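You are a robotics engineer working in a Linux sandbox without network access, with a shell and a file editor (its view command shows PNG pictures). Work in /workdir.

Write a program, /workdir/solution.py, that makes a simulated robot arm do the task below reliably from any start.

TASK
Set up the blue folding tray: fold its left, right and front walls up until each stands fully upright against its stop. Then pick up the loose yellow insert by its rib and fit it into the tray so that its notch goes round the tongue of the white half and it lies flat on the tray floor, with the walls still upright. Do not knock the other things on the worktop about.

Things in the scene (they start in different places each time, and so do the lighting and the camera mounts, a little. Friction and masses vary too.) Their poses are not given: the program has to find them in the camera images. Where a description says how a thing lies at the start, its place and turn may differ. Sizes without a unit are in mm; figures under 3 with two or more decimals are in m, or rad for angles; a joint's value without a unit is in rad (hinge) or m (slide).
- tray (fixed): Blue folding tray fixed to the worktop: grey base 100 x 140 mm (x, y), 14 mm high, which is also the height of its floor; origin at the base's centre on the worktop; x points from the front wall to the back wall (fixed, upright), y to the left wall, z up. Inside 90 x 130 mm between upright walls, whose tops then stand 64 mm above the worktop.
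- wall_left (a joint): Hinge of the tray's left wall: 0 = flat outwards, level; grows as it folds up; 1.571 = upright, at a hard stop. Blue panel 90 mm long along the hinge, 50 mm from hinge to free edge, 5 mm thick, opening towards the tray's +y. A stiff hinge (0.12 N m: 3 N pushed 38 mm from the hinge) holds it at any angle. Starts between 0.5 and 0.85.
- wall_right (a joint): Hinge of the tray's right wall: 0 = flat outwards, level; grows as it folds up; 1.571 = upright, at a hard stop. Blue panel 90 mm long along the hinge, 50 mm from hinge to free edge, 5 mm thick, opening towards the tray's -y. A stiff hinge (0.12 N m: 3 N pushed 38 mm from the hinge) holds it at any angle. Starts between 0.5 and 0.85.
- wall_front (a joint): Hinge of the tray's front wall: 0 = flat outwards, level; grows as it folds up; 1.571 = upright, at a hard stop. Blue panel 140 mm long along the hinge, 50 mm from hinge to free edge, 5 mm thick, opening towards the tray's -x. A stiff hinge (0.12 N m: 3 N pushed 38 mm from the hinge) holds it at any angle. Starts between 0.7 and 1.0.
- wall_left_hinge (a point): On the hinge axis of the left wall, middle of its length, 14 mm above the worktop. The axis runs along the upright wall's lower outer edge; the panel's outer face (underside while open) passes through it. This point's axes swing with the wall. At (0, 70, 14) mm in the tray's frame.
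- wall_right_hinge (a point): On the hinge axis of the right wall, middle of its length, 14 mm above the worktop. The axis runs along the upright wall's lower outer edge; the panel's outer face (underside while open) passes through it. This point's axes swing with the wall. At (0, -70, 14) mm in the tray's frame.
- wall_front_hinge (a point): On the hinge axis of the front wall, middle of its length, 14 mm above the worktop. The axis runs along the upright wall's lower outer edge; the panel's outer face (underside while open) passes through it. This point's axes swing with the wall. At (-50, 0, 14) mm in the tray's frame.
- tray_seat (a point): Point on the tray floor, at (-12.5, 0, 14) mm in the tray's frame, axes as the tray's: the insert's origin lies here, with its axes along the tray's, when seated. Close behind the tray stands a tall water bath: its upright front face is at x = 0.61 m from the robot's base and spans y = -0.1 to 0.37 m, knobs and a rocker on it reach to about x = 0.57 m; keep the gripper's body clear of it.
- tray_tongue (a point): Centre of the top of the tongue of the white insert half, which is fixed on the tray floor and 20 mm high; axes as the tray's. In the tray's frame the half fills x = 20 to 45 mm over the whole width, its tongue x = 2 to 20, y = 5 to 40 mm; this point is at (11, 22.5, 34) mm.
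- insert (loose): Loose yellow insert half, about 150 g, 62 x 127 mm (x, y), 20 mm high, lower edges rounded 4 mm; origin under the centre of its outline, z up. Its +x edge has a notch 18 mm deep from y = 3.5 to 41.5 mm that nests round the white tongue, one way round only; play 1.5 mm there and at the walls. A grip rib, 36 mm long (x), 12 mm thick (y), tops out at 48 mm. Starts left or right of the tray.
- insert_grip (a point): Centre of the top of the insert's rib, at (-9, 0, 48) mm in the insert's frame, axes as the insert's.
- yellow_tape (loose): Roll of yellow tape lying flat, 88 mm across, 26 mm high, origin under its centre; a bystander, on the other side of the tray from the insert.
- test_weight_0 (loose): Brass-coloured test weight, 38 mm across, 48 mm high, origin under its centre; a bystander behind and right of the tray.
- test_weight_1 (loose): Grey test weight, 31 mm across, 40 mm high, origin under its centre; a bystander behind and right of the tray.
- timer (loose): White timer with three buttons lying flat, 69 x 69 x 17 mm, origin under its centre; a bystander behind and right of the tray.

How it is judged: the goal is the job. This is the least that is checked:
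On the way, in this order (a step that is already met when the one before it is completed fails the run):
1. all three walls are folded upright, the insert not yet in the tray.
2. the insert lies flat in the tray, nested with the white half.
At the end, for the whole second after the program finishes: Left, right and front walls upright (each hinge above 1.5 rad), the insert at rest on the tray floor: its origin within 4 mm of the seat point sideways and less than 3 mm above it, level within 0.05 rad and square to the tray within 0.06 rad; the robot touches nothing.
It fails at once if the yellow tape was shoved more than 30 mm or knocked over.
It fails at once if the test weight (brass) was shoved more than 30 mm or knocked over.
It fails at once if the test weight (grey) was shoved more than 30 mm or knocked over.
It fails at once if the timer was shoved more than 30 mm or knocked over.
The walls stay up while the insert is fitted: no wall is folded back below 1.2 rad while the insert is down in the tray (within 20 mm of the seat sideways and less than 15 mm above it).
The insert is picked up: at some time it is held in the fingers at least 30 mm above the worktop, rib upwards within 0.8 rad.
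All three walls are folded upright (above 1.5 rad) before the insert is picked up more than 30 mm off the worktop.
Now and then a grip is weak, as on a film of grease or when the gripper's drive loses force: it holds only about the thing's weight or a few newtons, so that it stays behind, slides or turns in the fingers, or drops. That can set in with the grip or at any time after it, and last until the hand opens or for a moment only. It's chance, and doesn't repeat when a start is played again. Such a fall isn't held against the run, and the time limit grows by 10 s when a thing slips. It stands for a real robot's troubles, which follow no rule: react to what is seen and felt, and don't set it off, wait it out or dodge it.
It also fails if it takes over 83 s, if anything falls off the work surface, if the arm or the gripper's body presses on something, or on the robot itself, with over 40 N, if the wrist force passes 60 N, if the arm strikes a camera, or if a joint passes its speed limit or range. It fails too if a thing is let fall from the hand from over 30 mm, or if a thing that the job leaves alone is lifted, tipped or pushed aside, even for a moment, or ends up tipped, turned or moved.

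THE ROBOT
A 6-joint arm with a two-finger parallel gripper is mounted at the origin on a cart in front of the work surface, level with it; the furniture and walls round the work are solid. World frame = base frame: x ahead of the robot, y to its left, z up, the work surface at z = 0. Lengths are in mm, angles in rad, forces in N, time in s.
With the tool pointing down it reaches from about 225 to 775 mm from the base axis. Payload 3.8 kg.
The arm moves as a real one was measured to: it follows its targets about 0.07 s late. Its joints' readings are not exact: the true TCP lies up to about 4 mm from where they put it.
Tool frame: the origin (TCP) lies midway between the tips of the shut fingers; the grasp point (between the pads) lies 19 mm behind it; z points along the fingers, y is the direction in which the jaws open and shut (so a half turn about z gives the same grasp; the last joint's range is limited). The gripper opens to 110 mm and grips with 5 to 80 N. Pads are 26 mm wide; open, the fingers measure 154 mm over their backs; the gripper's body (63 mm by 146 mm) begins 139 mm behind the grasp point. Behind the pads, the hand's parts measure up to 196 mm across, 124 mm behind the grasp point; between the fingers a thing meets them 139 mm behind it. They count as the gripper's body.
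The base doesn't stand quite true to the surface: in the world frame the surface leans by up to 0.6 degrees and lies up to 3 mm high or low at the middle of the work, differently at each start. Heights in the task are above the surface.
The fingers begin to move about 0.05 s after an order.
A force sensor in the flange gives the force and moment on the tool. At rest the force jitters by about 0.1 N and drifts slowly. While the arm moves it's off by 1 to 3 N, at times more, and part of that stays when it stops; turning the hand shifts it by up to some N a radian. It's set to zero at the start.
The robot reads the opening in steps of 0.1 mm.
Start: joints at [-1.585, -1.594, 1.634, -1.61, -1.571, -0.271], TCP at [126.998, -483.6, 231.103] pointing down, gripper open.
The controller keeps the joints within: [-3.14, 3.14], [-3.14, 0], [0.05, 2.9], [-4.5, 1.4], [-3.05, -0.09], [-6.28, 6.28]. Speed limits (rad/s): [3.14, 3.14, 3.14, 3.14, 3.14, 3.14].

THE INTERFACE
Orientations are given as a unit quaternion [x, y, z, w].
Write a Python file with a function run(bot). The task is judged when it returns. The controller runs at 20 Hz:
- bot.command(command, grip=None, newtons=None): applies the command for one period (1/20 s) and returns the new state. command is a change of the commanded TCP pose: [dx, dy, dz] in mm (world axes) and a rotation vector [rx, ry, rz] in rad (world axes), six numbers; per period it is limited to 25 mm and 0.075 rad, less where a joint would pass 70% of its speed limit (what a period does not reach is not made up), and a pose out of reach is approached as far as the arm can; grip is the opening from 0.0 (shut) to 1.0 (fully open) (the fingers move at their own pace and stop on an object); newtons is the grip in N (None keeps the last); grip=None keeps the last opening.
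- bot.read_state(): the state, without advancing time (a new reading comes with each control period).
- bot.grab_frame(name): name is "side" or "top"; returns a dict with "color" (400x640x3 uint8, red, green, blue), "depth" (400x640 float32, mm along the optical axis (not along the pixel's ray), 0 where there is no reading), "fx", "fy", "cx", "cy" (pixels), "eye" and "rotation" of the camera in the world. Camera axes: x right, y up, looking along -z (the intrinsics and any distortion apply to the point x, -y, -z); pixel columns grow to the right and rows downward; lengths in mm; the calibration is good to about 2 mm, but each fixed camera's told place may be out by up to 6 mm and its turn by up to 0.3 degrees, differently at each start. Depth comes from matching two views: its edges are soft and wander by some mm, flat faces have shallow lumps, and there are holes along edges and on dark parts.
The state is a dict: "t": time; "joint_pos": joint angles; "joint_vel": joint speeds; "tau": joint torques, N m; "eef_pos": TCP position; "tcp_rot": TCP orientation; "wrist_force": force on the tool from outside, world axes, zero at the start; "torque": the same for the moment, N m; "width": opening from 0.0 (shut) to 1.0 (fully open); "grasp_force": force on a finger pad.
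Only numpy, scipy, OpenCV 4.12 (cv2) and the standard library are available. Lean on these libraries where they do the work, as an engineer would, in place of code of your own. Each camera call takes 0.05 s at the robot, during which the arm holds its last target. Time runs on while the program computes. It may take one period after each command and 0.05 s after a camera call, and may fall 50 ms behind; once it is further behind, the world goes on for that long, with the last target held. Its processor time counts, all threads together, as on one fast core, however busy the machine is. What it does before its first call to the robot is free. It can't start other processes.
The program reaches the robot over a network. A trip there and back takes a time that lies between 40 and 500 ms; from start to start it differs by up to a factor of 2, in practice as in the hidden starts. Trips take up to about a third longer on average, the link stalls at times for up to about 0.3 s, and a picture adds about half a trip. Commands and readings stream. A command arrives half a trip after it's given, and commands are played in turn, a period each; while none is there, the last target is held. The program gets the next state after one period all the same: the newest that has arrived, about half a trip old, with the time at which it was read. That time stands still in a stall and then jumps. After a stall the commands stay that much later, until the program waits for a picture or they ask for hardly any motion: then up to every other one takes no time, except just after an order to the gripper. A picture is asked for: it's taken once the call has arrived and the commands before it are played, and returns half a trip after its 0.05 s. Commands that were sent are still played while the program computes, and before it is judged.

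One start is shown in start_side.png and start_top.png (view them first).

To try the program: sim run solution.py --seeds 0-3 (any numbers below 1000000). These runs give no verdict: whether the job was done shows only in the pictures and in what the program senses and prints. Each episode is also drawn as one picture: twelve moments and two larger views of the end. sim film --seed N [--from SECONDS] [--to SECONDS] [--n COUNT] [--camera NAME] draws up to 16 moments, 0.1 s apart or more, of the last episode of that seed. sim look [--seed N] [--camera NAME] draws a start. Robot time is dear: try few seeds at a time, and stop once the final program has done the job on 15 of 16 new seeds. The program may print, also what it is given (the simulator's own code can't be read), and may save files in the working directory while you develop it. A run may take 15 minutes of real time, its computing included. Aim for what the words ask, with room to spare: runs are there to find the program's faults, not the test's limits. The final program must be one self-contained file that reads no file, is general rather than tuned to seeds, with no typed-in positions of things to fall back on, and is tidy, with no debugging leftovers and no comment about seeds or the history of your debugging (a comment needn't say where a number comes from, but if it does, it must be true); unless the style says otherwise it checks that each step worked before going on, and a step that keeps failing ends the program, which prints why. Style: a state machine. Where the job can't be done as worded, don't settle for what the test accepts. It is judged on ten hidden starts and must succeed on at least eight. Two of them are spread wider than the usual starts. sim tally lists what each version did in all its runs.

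View /workdir/start_side.png

View /workdir/start_top.png

```bash
cd /workdir; ls -la; sim --help; sim run --help; nproc; python3 -c "import matplotlib; print(matplotlib.__version__)"
```

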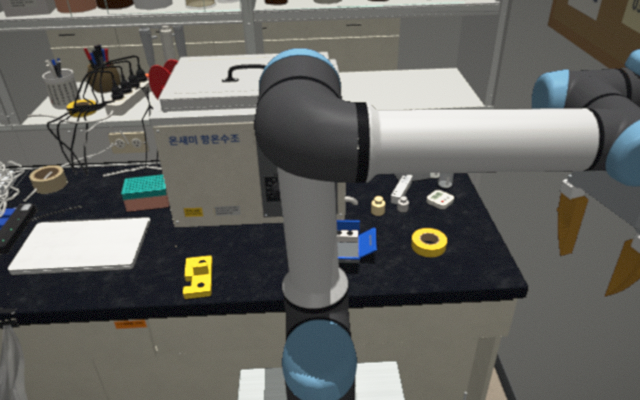

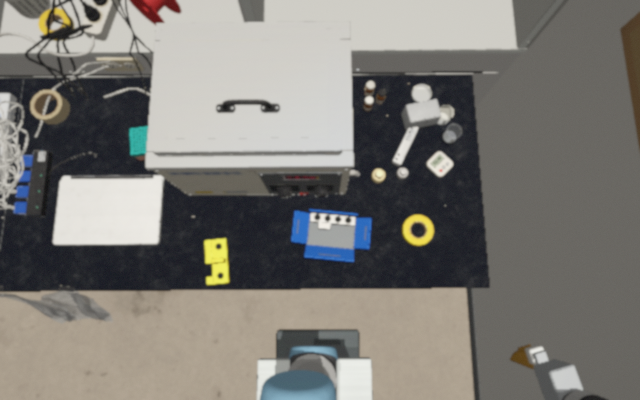

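```text
total 688
drwxr-xr-x  3 agent agent   4096 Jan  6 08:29 .
drwxr-xr-x 23 root  root    4096 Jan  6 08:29 ..
drwxr-xr-x  2 agent agent   4096 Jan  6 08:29 pics
-rw-r--r--  1 agent agent 372837 Jan  1  1970 start_side.png
-rw-r--r--  1 agent agent 313194 Jan  1  1970 start_top.png
usage: sim [-h] {run,look,film,tally} ...

positional arguments:
  {run,look,film,tally}

options:
  -h, --help            show this help message and exit
usage: sim run [-h] [--seeds SEEDS] [--film] program

positional arguments:
  program

options:
  -h, --help     show this help message and exit
  --seeds SEEDS
  --film
4
Traceback (most recent call last):
  File "<string>", line 1, in <module>
    import matplotlib; print(matplotlib.__version__)
    ^^^^^^^^^^^^^^^^^
ModuleNotFoundError: No module named 'matplotlib'
```

```bash
cd /workdir; sim look --help; sim film --help; sim tally; for s in 1 2 3 4 5 6; do sim look --seed $s; done; ls pics; python3 -V
```

```text
usage: sim look [-h] [--seed SEED] [--camera CAMERA]

options:
  -h, --help       show this help message and exit
  --seed SEED
  --camera CAMERA
usage: sim film [-h] [--seed SEED] [--from START] [--to STOP] [--n N]
                [--camera CAMERA]

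options:
  -h, --help       show this help message and exit
  --seed SEED
  --from START
  --to STOP
  --n N
  --camera CAMERA
no runs yet
picture: /workdir/pics/look_1.png
picture: /workdir/pics/look_2.png
picture: /workdir/pics/look_3.png
picture: /workdir/pics/look_4.png
picture: /workdir/pics/look_5.png
picture: /workdir/pics/look_6.png
look_1.png
look_2.png
look_3.png
look_4.png
look_5.png
look_6.png
Python 3.13.15
```

```bash
cd /workdir; python3 -c "
import cv2,numpy as np
ims=[cv2.imread(f'pics/look_{i}.png') for i in range(1,7)]
print(ims[0].shape)
cv2.imwrite('m.png',np.vstack(ims[:3]));cv2.imwrite('m2.png',np.vstack(ims[3:]))"
```

View /workdir/m.png

View /workdir/m2.png

```text
(400, 640, 3)
```

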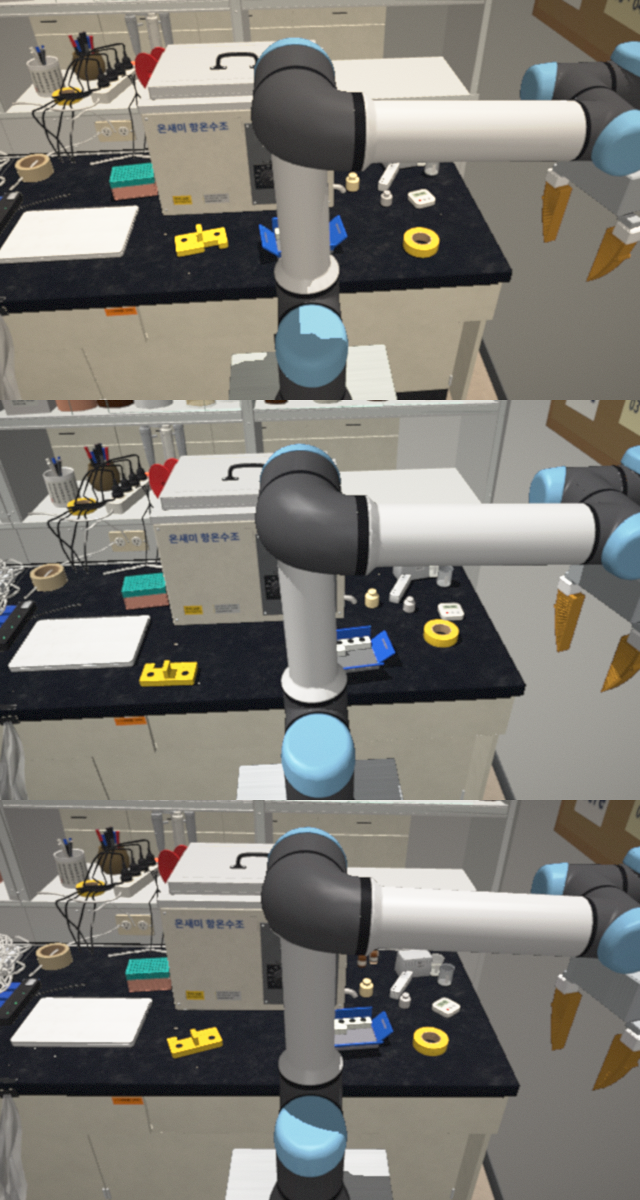

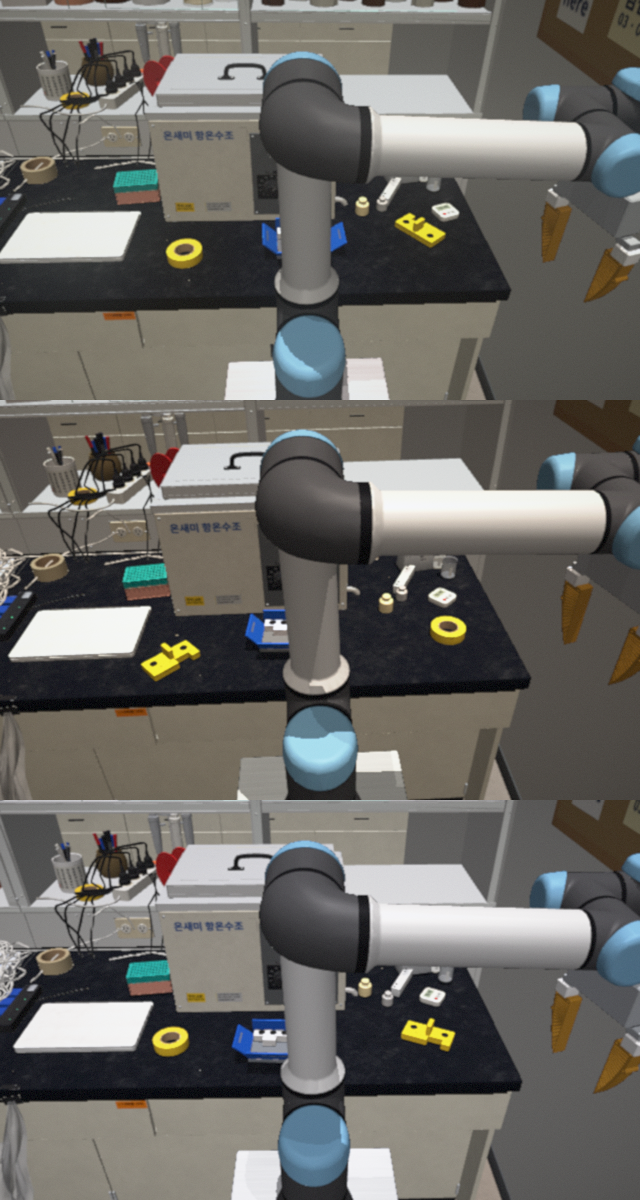

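```bash
cd /workdir; mkdir -p data; cat > probe.py <<'E'
import numpy as np, pickle, time, os
def run(bot):
    s=bot.read_state(); print(s)
    fr=[]
    for n in ['top','top','top','side']:
        fr.append(bot.grab_frame(n)); print(n,bot.read_state()['t'])
    k=len(os.listdir('data'))
    pickle.dump(fr,open(f'data/p{os.getpid()}_{int(abs(fr[0]["eye"][0])*100)}.pkl','wb'))
    print({k:v for k,v in fr[0].items() if k not in('color','depth')})
    print({k:v for k,v in fr[3].items() if k not in('color','depth')})
    for i in range(20):
        s=bot.command([0,0,5 if i<4 else 0,0,0,0]); print(i,round(s['t'],3),np.round(s['eef_pos'],2),np.round(s['wrist_force'],2))
E
sim run probe.py --seeds 0-5 > o.txt; head -80 o.txt; grep -n -E "^(top|side)|seed" o.txt; ls -lt data pics
```

```text
seed 0: ran (2.99 s)
  peaks (forces smoothed over 0.04 s; joint_speed as a share of its limit): {'wrist_N': 1.7, 'joint_speed': 0.08}
  printed:
    {'t': 0.0, 'joint_pos': array([-1.585308, -1.594308,  1.633824, -1.610292, -1.5708  , -0.271332]), 'joint_vel': array([ 0.00075552, -0.00034939, -0.00133612, -0.00073731, -0.00078753,
            0.00010852]), 'tau': array([-3.55551045e-02, -2.30604353e+01, -2.45933920e+01, -2.90443441e+00,
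           -3.02758975e-03,  2.24603169e-02]), 'eef_pos': array([ 126.99467486, -483.58926383,  231.09426213]), 'tcp_rot': array([ 6.10734618e-01,  7.91835353e-01,  7.03650759e-06, -7.56011359e-06]), 'wrist_force': array([0., 0., 0.]), 'torque': array([-5.46733843e-05, -7.69271984e-04,  4.65340623e-04]), 'grasp_force': 0.0, 'width': 1.0001719457013574}
    top 0.1333
    top 0.2917
    top 0.4583
    side 0.6167
    {'fx': 454.4508043464924, 'fy': 454.4508043464924, 'cx': 322.25168729593594, 'cy': 192.67423149967212, 'eye': array([ 352.54377396,  -28.05076466, 1350.37253397]), 'rotation': array([-0.07366647,  0.07080806,  0.70516341, -0.70164381])}
    {'fx': 526.5122973868371, 'fy': 526.5122973868371, 'cx': 320.01662727065144, 'cy': 202.25800657167213, 'eye': array([-580.96164689,   11.38948415,  861.16620298]), 'rotation': array([-0.32692631,  0.33565974,  0.64971731, -0.59859765])}
    0 0.667 [ 126.99 -483.61  231.12] [-0.2  0.1  0.1]
    1 0.717 [ 127.   -483.54  231.14] [ 0.    0.02 -0.98]
    2 0.767 [ 127.   -483.27  233.06] [-1.07  0.37 -1.44]
    3 0.817 [ 127.   -483.38  237.55] [-0.85  0.2  -0.2 ]
    4 0.867 [ 127.01 -483.54  242.69] [-0.38 -0.41 -0.87]
    5 0.917 [ 127.01 -483.61  247.75] [-0.03  0.05 -0.11]
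    6 0.967 [ 126.99 -483.91  250.88] [-0.35 -0.25  0.93]
    7 1.017 [ 127.   -483.83  251.39] [ 0.09  0.22 -0.56]
    8 1.067 [ 126.99 -483.69  251.26] [ 0.2   0.53 -0.42]
    9 1.117 [ 126.99 -483.64  251.16] [-0.04  0.6  -0.76]
    10 1.167 [ 126.99 -483.62  251.14] [ 0.11  0.47 -0.84]
    11 1.217 [ 127.01 -483.59  251.13] [ 0.19  0.37 -0.64]
    12 1.267 [ 126.99 -483.6   251.1 ] [ 0.47  0.46 -0.95]
    13 1.317 [ 126.99 -483.61  251.11] [ 0.23  0.19 -0.76]
    14 1.367 [ 126.99 -483.6   251.09] [-0.06  0.73 -0.36]
    15 1.417 [ 127.  -483.6  251.1] [ 0.24  0.41 -0.49]
    16 1.467 [ 127.   -483.6   251.09] [ 0.19  0.46 -0.42]
    17 1.517 [ 127.  -483.6  251.1] [ 0.09  0.25 -0.53]
    18 1.567 [ 126.99 -483.61  251.11] [ 0.27  0.14 -0.6 ]
    19 1.617 [ 127.01 -483.6   251.12] [ 0.15 -0.03 -0.58]
seed 1: ran (2.82 s)
  peaks (forces smoothed over 0.04 s; joint_speed as a share of its limit): {'wrist_N': 1.69, 'joint_speed': 0.08}
  printed:
    {'t': 0.0, 'joint_pos': array([-1.585296, -1.594296,  1.6338  , -1.610316, -1.5708  , -0.271296]), 'joint_vel': array([-4.62588766e-04,  9.02176897e-06, -1.35310257e-03, -1.83655015e-05,
            1.30610875e-03,  1.40949443e-03]), 'tau': array([  0.26810915, -23.40053364, -24.54397869,  -2.87985259,
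             0.07986598,   0.05215321]), 'eef_pos': array([ 127.00022316, -483.60530921,  231.1026823 ]), 'tcp_rot': array([ 6.10744120e-01,  7.91828024e-01, -7.37447509e-06,  3.22530086e-06]), 'wrist_force': array([0., 0., 0.]), 'torque': array([0.0089163 , 0.00594386, 0.00335976]), 'grasp_force': 0.0, 'width': 1.0001719457013574}
    top 0.1
    top 0.2167
    top 0.3417
    side 0.4667
    {'fx': 454.4508043464924, 'fy': 454.4508043464924, 'cx': 322.25168729593594, 'cy': 192.67423149967212, 'eye': array([ 363.2150974 ,  -30.48954394, 1345.03829187]), 'rotation': array([-0.05878589,  0.0627883 ,  0.71101905, -0.69789237])}
    {'fx': 526.5122973868371, 'fy': 526.5122973868371, 'cx': 320.01662727065144, 'cy': 202.25800657167213, 'eye': array([-556.1877038 ,   21.65832567,  890.71029418]), 'rotation': array([-0.30984207,  0.331025  ,  0.65482496, -0.60466902])}
    0 0.517 [ 126.99 -483.61  231.11] [-0.38  0.14 -0.13]
    1 0.567 [ 127.01 -483.4   231.68] [ 0.67  0.35 -2.07]
    2 0.617 [ 127.01 -483.29  235.14] [ 0.44  0.36 -1.26]
    3 0.667 [ 127.   -483.48  240.13] [ 0.12  0.78 -0.93]
    4 0.717 [ 127.   -483.57  245.25] [-0.18  0.3  -1.17]
    5 0.767 [ 126.99 -483.78  249.74] [0.68 1.01 2.09]
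    6 0.817 [ 126.98 -483.92  251.31] [-0.07  1.12  0.33]
    7 0.867 [ 127.   -483.74  251.32] [ 0.13  0.69 -0.1 ]
    8 0.917 [ 126.99 -483.68  251.21] [0.08 0.79 0.03]
    9 0.967 [ 127.   -483.61  251.14] [-0.17  1.29 -0.08]
    10 1.017 [ 126.98 -483.61  251.12] [-0.    1.14  0.13]
    11 1.067 [ 126.99 -483.61  251.11] [ 0.02  1.01 -0.03]
    12 1.117 [ 127.01 -483.59  251.09] [0.03 1.02 0.06]
    13 1.167 [ 126.98 -483.61  251.1 ] [-0.34  1.36  0.13]
    14 1.217 [ 127.01 -483.59  251.09] [-0.14  0.83  0.07]
    15 1.267 [ 126.99 -483.59  251.1 ] [-0.19  0.76  0.51]
    16 1.317 [ 126.99 -483.6   251.09] [-0.13  0.86  0.03]
    17 1.367 [ 127.01 -483.59  251.09] [-0.38  0.86  0.19]
    18 1.417 [ 126.99 -483.6   251.11] [-0.03  1.11 -0.1 ]
    19 1.467 [ 127.01 -483.59  251.1 ] [0.07 1.19 0.13]
seed 2: ran (2.86 s)
  peaks (forces smoothed over 0.04 s; joint_speed as a share of its limit): {'wrist_N': 1.7, 'joint_speed': 0.08}
  printed:
    {'t': 0.0, 'joint_pos': array([-1.585272, -1.594296,  1.633812, -1.610292, -1.570812, -0.271284]), 'joint_vel': array([-0.00052162, -0.00057942,  0.00126802, -0.00041092,  0.00114543,
           -0.00114714]), 'tau': array([-1.02400957e-01, -2.31210466e+01, -2.46014918e+01, -2.90990504e+00,
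           -2.63652555e-03, -4.03175038e-02]), 'eef_pos': array([ 127.00791502, -483.58973048,  231.09438204]), 'tcp_rot': array([ 6.10739369e-01,  7.91831689e-01,  3.44090915e-06, -1.23639448e-05]), 'wrist_force': array([0., 0., 0.]), 'torque': array([-0.00013688,  0.00129534,  0.00097681]), 'grasp_force': 0.0, 'width': 1.0001719457013574}
    top 0.1083
    top 0.2417
    top 0.3667
    side 0.5
    {'fx': 454.4508043464924, 'fy': 454.4508043464924, 'cx': 322.25168729593594, 'cy': 192.67423149967212, 'eye': array([ 335.94523335,  -48.26517101, 1370.85017642]), 'rotation': array([-0.07553616,  0.06663641,  0.71414434, -0.69271331])}
    {'fx': 526.5122973868371, 'fy': 526.5122973868371, 'cx': 320.01662727065144, 'cy': 202.25800657167213, 'eye': array([-559.98853884,   10.04938672,  873.97903913]), 'rotation': array([-0.33281742,  0.33072511,  0.64351603, -0.6047649 ])}
    0 0.55 [ 127.   -483.6   231.11] [ 0.01 -0.15  0.24]
    1 0.6 [ 126.99 -483.46  231.41] [ 0.39 -0.16 -2.93]
    2 0.65 [ 127.   -483.27  234.37] [-0.28  0.27 -1.47]
    3 0.7 [ 127.   -483.46  239.27] [ 0.8   0.51 -0.48]
1:seed 0: ran (2.99 s)
33:seed 1: ran (2.82 s)
65:seed 2: ran (2.86 s)
97:seed 3: ran (2.78 s)
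129:seed 4: ran (2.78 s)
161:seed 5: ran (2.88 s)
193:seed 0 drawn, picture: /workdir/pics/film_6_0.png
194:seed 1 drawn, picture: /workdir/pics/film_6_1.png
195:seed 2 drawn, picture: /workdir/pics/film_6_2.png
196:seed 3 drawn, picture: /workdir/pics/film_6_3.png
197:seed 4 drawn, picture: /workdir/pics/film_6_4.png
198:seed 5 drawn, picture: /workdir/pics/film_6_5.png
pics:
total 5864
-rw-r--r-- 1 agent agent 667246 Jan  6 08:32 film_6_5.png
-rw-r--r-- 1 agent agent 650827 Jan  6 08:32 film_6_4.png
-rw-r--r-- 1 agent agent 593925 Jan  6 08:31 film_6_3.png
-rw-r--r-- 1 agent agent 645207 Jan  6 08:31 film_6_2.png
-rw-r--r-- 1 agent agent 613525 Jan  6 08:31 film_6_1.png
-rw-r--r-- 1 agent agent 596254 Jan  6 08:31 film_6_0.png
-rw-r--r-- 1 agent agent 371325 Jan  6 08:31 look_6.png
-rw-r--r-- 1 agent agent 375903 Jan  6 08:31 look_5.png
-rw-r--r-- 1 agent agent 365017 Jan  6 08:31 look_4.png
-rw-r--r-- 1 agent agent 367869 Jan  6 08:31 look_3.png
-rw-r--r-- 1 agent agent 371649 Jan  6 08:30 look_2.png
-rw-r--r-- 1 agent agent 365586 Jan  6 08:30 look_1.png

data:
total 42024
-rw-r--r-- 1 agent agent 7169293 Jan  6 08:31 p998_32895.pkl
-rw-r--r-- 1 agent agent 7169293 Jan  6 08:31 p995_36215.pkl
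-rw-r--r-- 1 agent agent 7169293 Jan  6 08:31 p966_35254.pkl
-rw-r--r-- 1 agent agent 7169293 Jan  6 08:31 p963_36321.pkl
-rw-r--r-- 1 agent agent 7169293 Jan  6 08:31 p964_33594.pkl
-rw-r--r-- 1 agent agent 7169293 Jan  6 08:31 p965_34006.pkl
```

```bash
cd /workdir; grep -E "^    \{'fx': 454" o.txt | cut -c 90-160; cd data; mv p966* s0.pkl; mv p963* s1.pkl; mv p964* s2.pkl; ls; cd ..; cat > v.py <<'E'
import pickle,glob,cv2,numpy as np
from scipy.spatial.transform import Rotation as R
def cloud(f):
    v,u=np.mgrid[:400,:640]; d=f['depth']
    P=np.stack([(u-f['cx'])/f['fx']*d,-(v-f['cy'])/f['fy']*d,-d],-1)
    return P@R.from_quat(f['rotation']).as_matrix().T+f['eye']
if __name__=='__main__':
  rows=[]
  for p in sorted(glob.glob('data/*.pkl'))[:3]:
    fr=pickle.load(open(p,'rb')); f=fr[0]; print(p,f['eye'],f.keys())
    print(np.std(fr[0]['depth'][200:280,200:450]-fr[1]['depth'][200:280,200:450]), np.std(fr[0]['color'].astype(float)-fr[1]['color']))
    P=cloud(f); z=np.clip((P[...,2]+10)/80*255,0,255).astype(np.uint8)
    zc=cv2.applyColorMap(z,cv2.COLORMAP_TURBO); zc[f['depth']==0]=0
    sl=np.s_[170:295,170:470]
    rows.append(cv2.resize(np.hstack([f['color'][sl][...,::-1],zc[sl]]),None,fx=3,fy=3,interpolation=cv2.INTER_NEAREST))
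  cv2.imwrite('m.png',np.vstack(rows))
E
python3 v.py
```

View /workdir/m.png

View /workdir/pics/film_6_0.png

```text
2.67423149967212, 'eye': array([ 352.54377396,  -28.05076466, 1350.3725
2.67423149967212, 'eye': array([ 363.2150974 ,  -30.48954394, 1345.0382
2.67423149967212, 'eye': array([ 335.94523335,  -48.26517101, 1370.8501
2.67423149967212, 'eye': array([ 340.0642979 ,  -43.1043176 , 1361.9028
2.67423149967212, 'eye': array([ 362.15701033,  -30.65198347, 1344.1348
2.67423149967212, 'eye': array([ 328.95103996,  -44.60024574, 1368.8799
p965_34006.pkl
p995_36215.pkl
p998_32895.pkl
s0.pkl
s1.pkl
s2.pkl
data/p965_34006.pkl [ 340.0642979   -43.1043176  1361.90286353] dict_keys(['color', 'depth', 'fx', 'fy', 'cx', 'cy', 'eye', 'rotation'])
143.74628 1.4645496852404576
data/p995_36215.pkl [ 362.15701033  -30.65198347 1344.13488638] dict_keys(['color', 'depth', 'fx', 'fy', 'cx', 'cy', 'eye', 'rotation'])
132.75606 1.4539859643737088
data/p998_32895.pkl [ 328.95103996  -44.60024574 1368.87998866] dict_keys(['color', 'depth', 'fx', 'fy', 'cx', 'cy', 'eye', 'rotation'])
126.95656 1.4569029838950684
```

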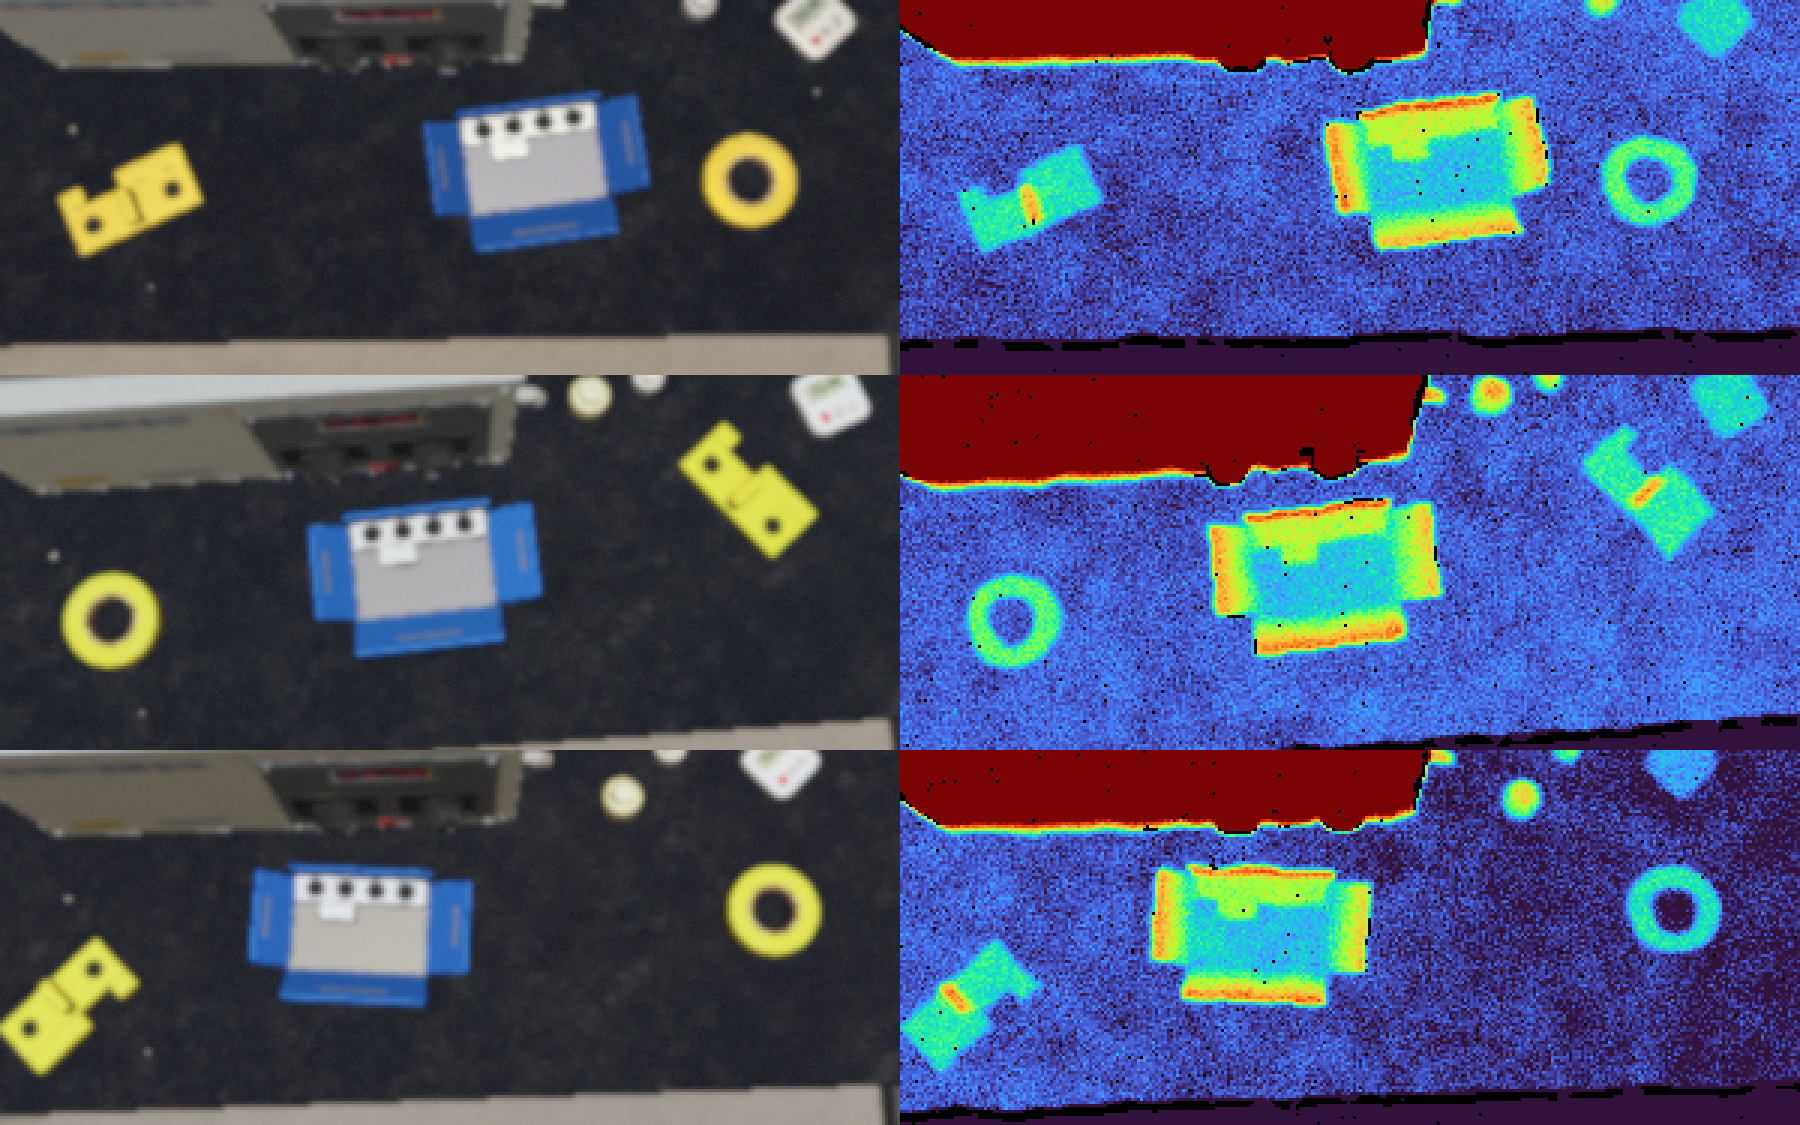

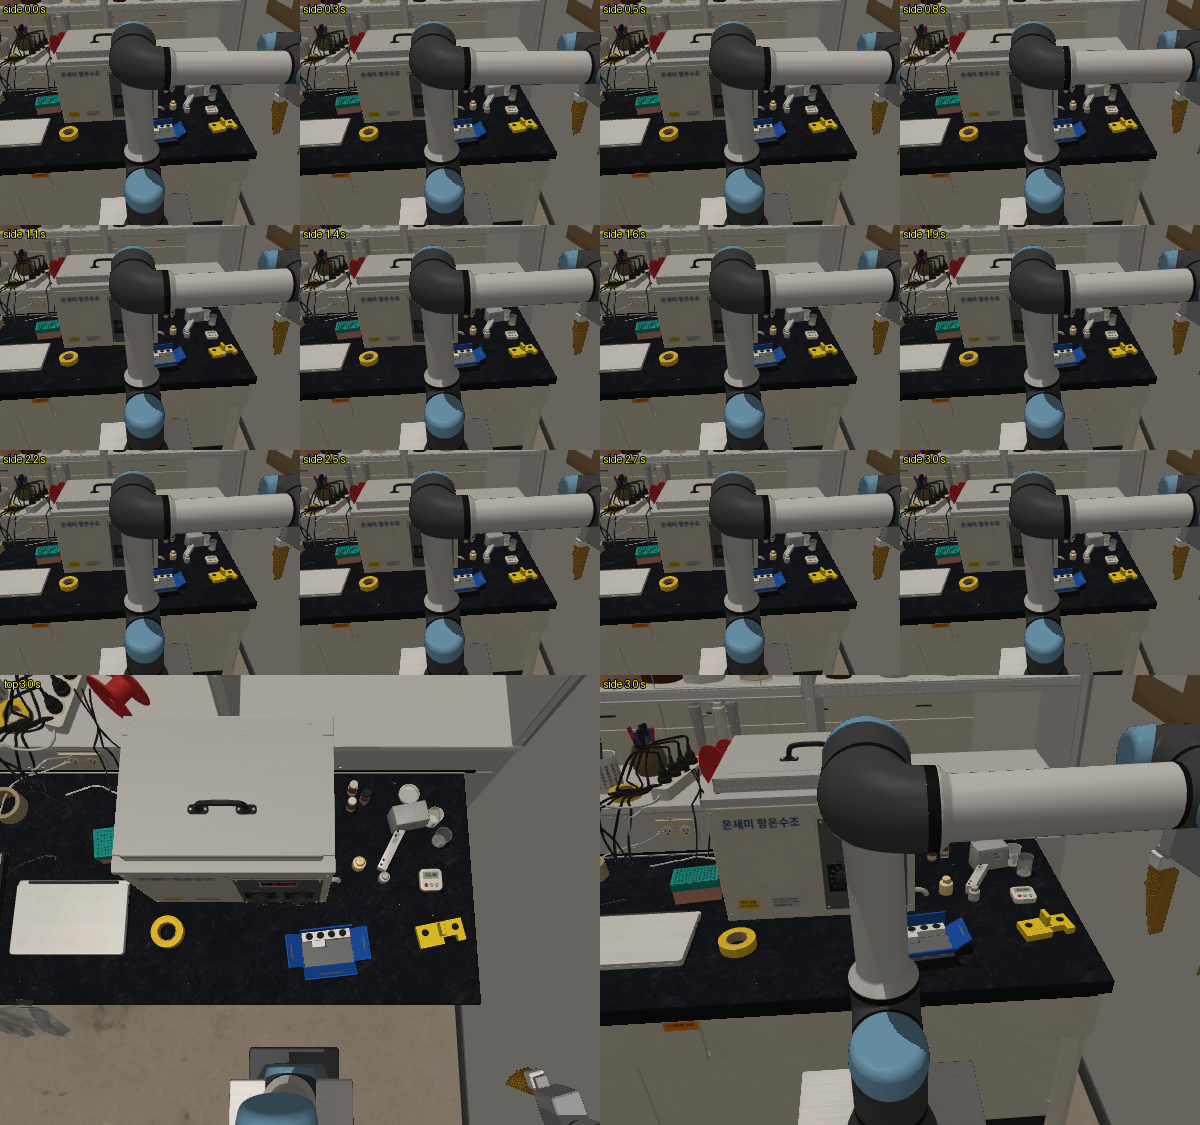

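```bash
cd /workdir; mv data/p965* data/s3.pkl; mv data/p995* data/s4.pkl; mv data/p998* data/s5.pkl; sim look --seed 1 --camera foo; time (for s in $(seq 10 33); do sim look --seed $s --camera top; done | tail -1); python3 -c "
import cv2,numpy as np,glob
fs=[sorted(glob.glob(f'pics/look*_{i}[._]*'))[-1] for i in range(10,34)]
ims=[cv2.imread(f)[140:310,130:530] for f in fs]
cv2.imwrite('m.png',np.vstack([np.hstack(ims[i:i+4]) for i in range(0,24,4)]))"; sim tally
```

View /workdir/m.png

```text
picture: /workdir/pics/look_31.png
version 1, probe.py: 6 runs, on seeds 0-5; peak wrist force 2 N, highest fall 0 mm, largest shift of a thing to be left alone 0 mm
The program as it stands hasn't run.
refused: cameras: side, top

real	1m0.815s
user	0m0.678s
sys	0m0.136s
Traceback (most recent call last):
  File "<string>", line 3, in <module>
    fs=[sorted(glob.glob(f'pics/look*_{i}[._]*'))[-1] for i in range(10,34)]
        ~~~~~~~~~~~~~~~~~~~~~~~~~~~~~~~~~~~~~~~~~^^^^
IndexError: list index out of range
```

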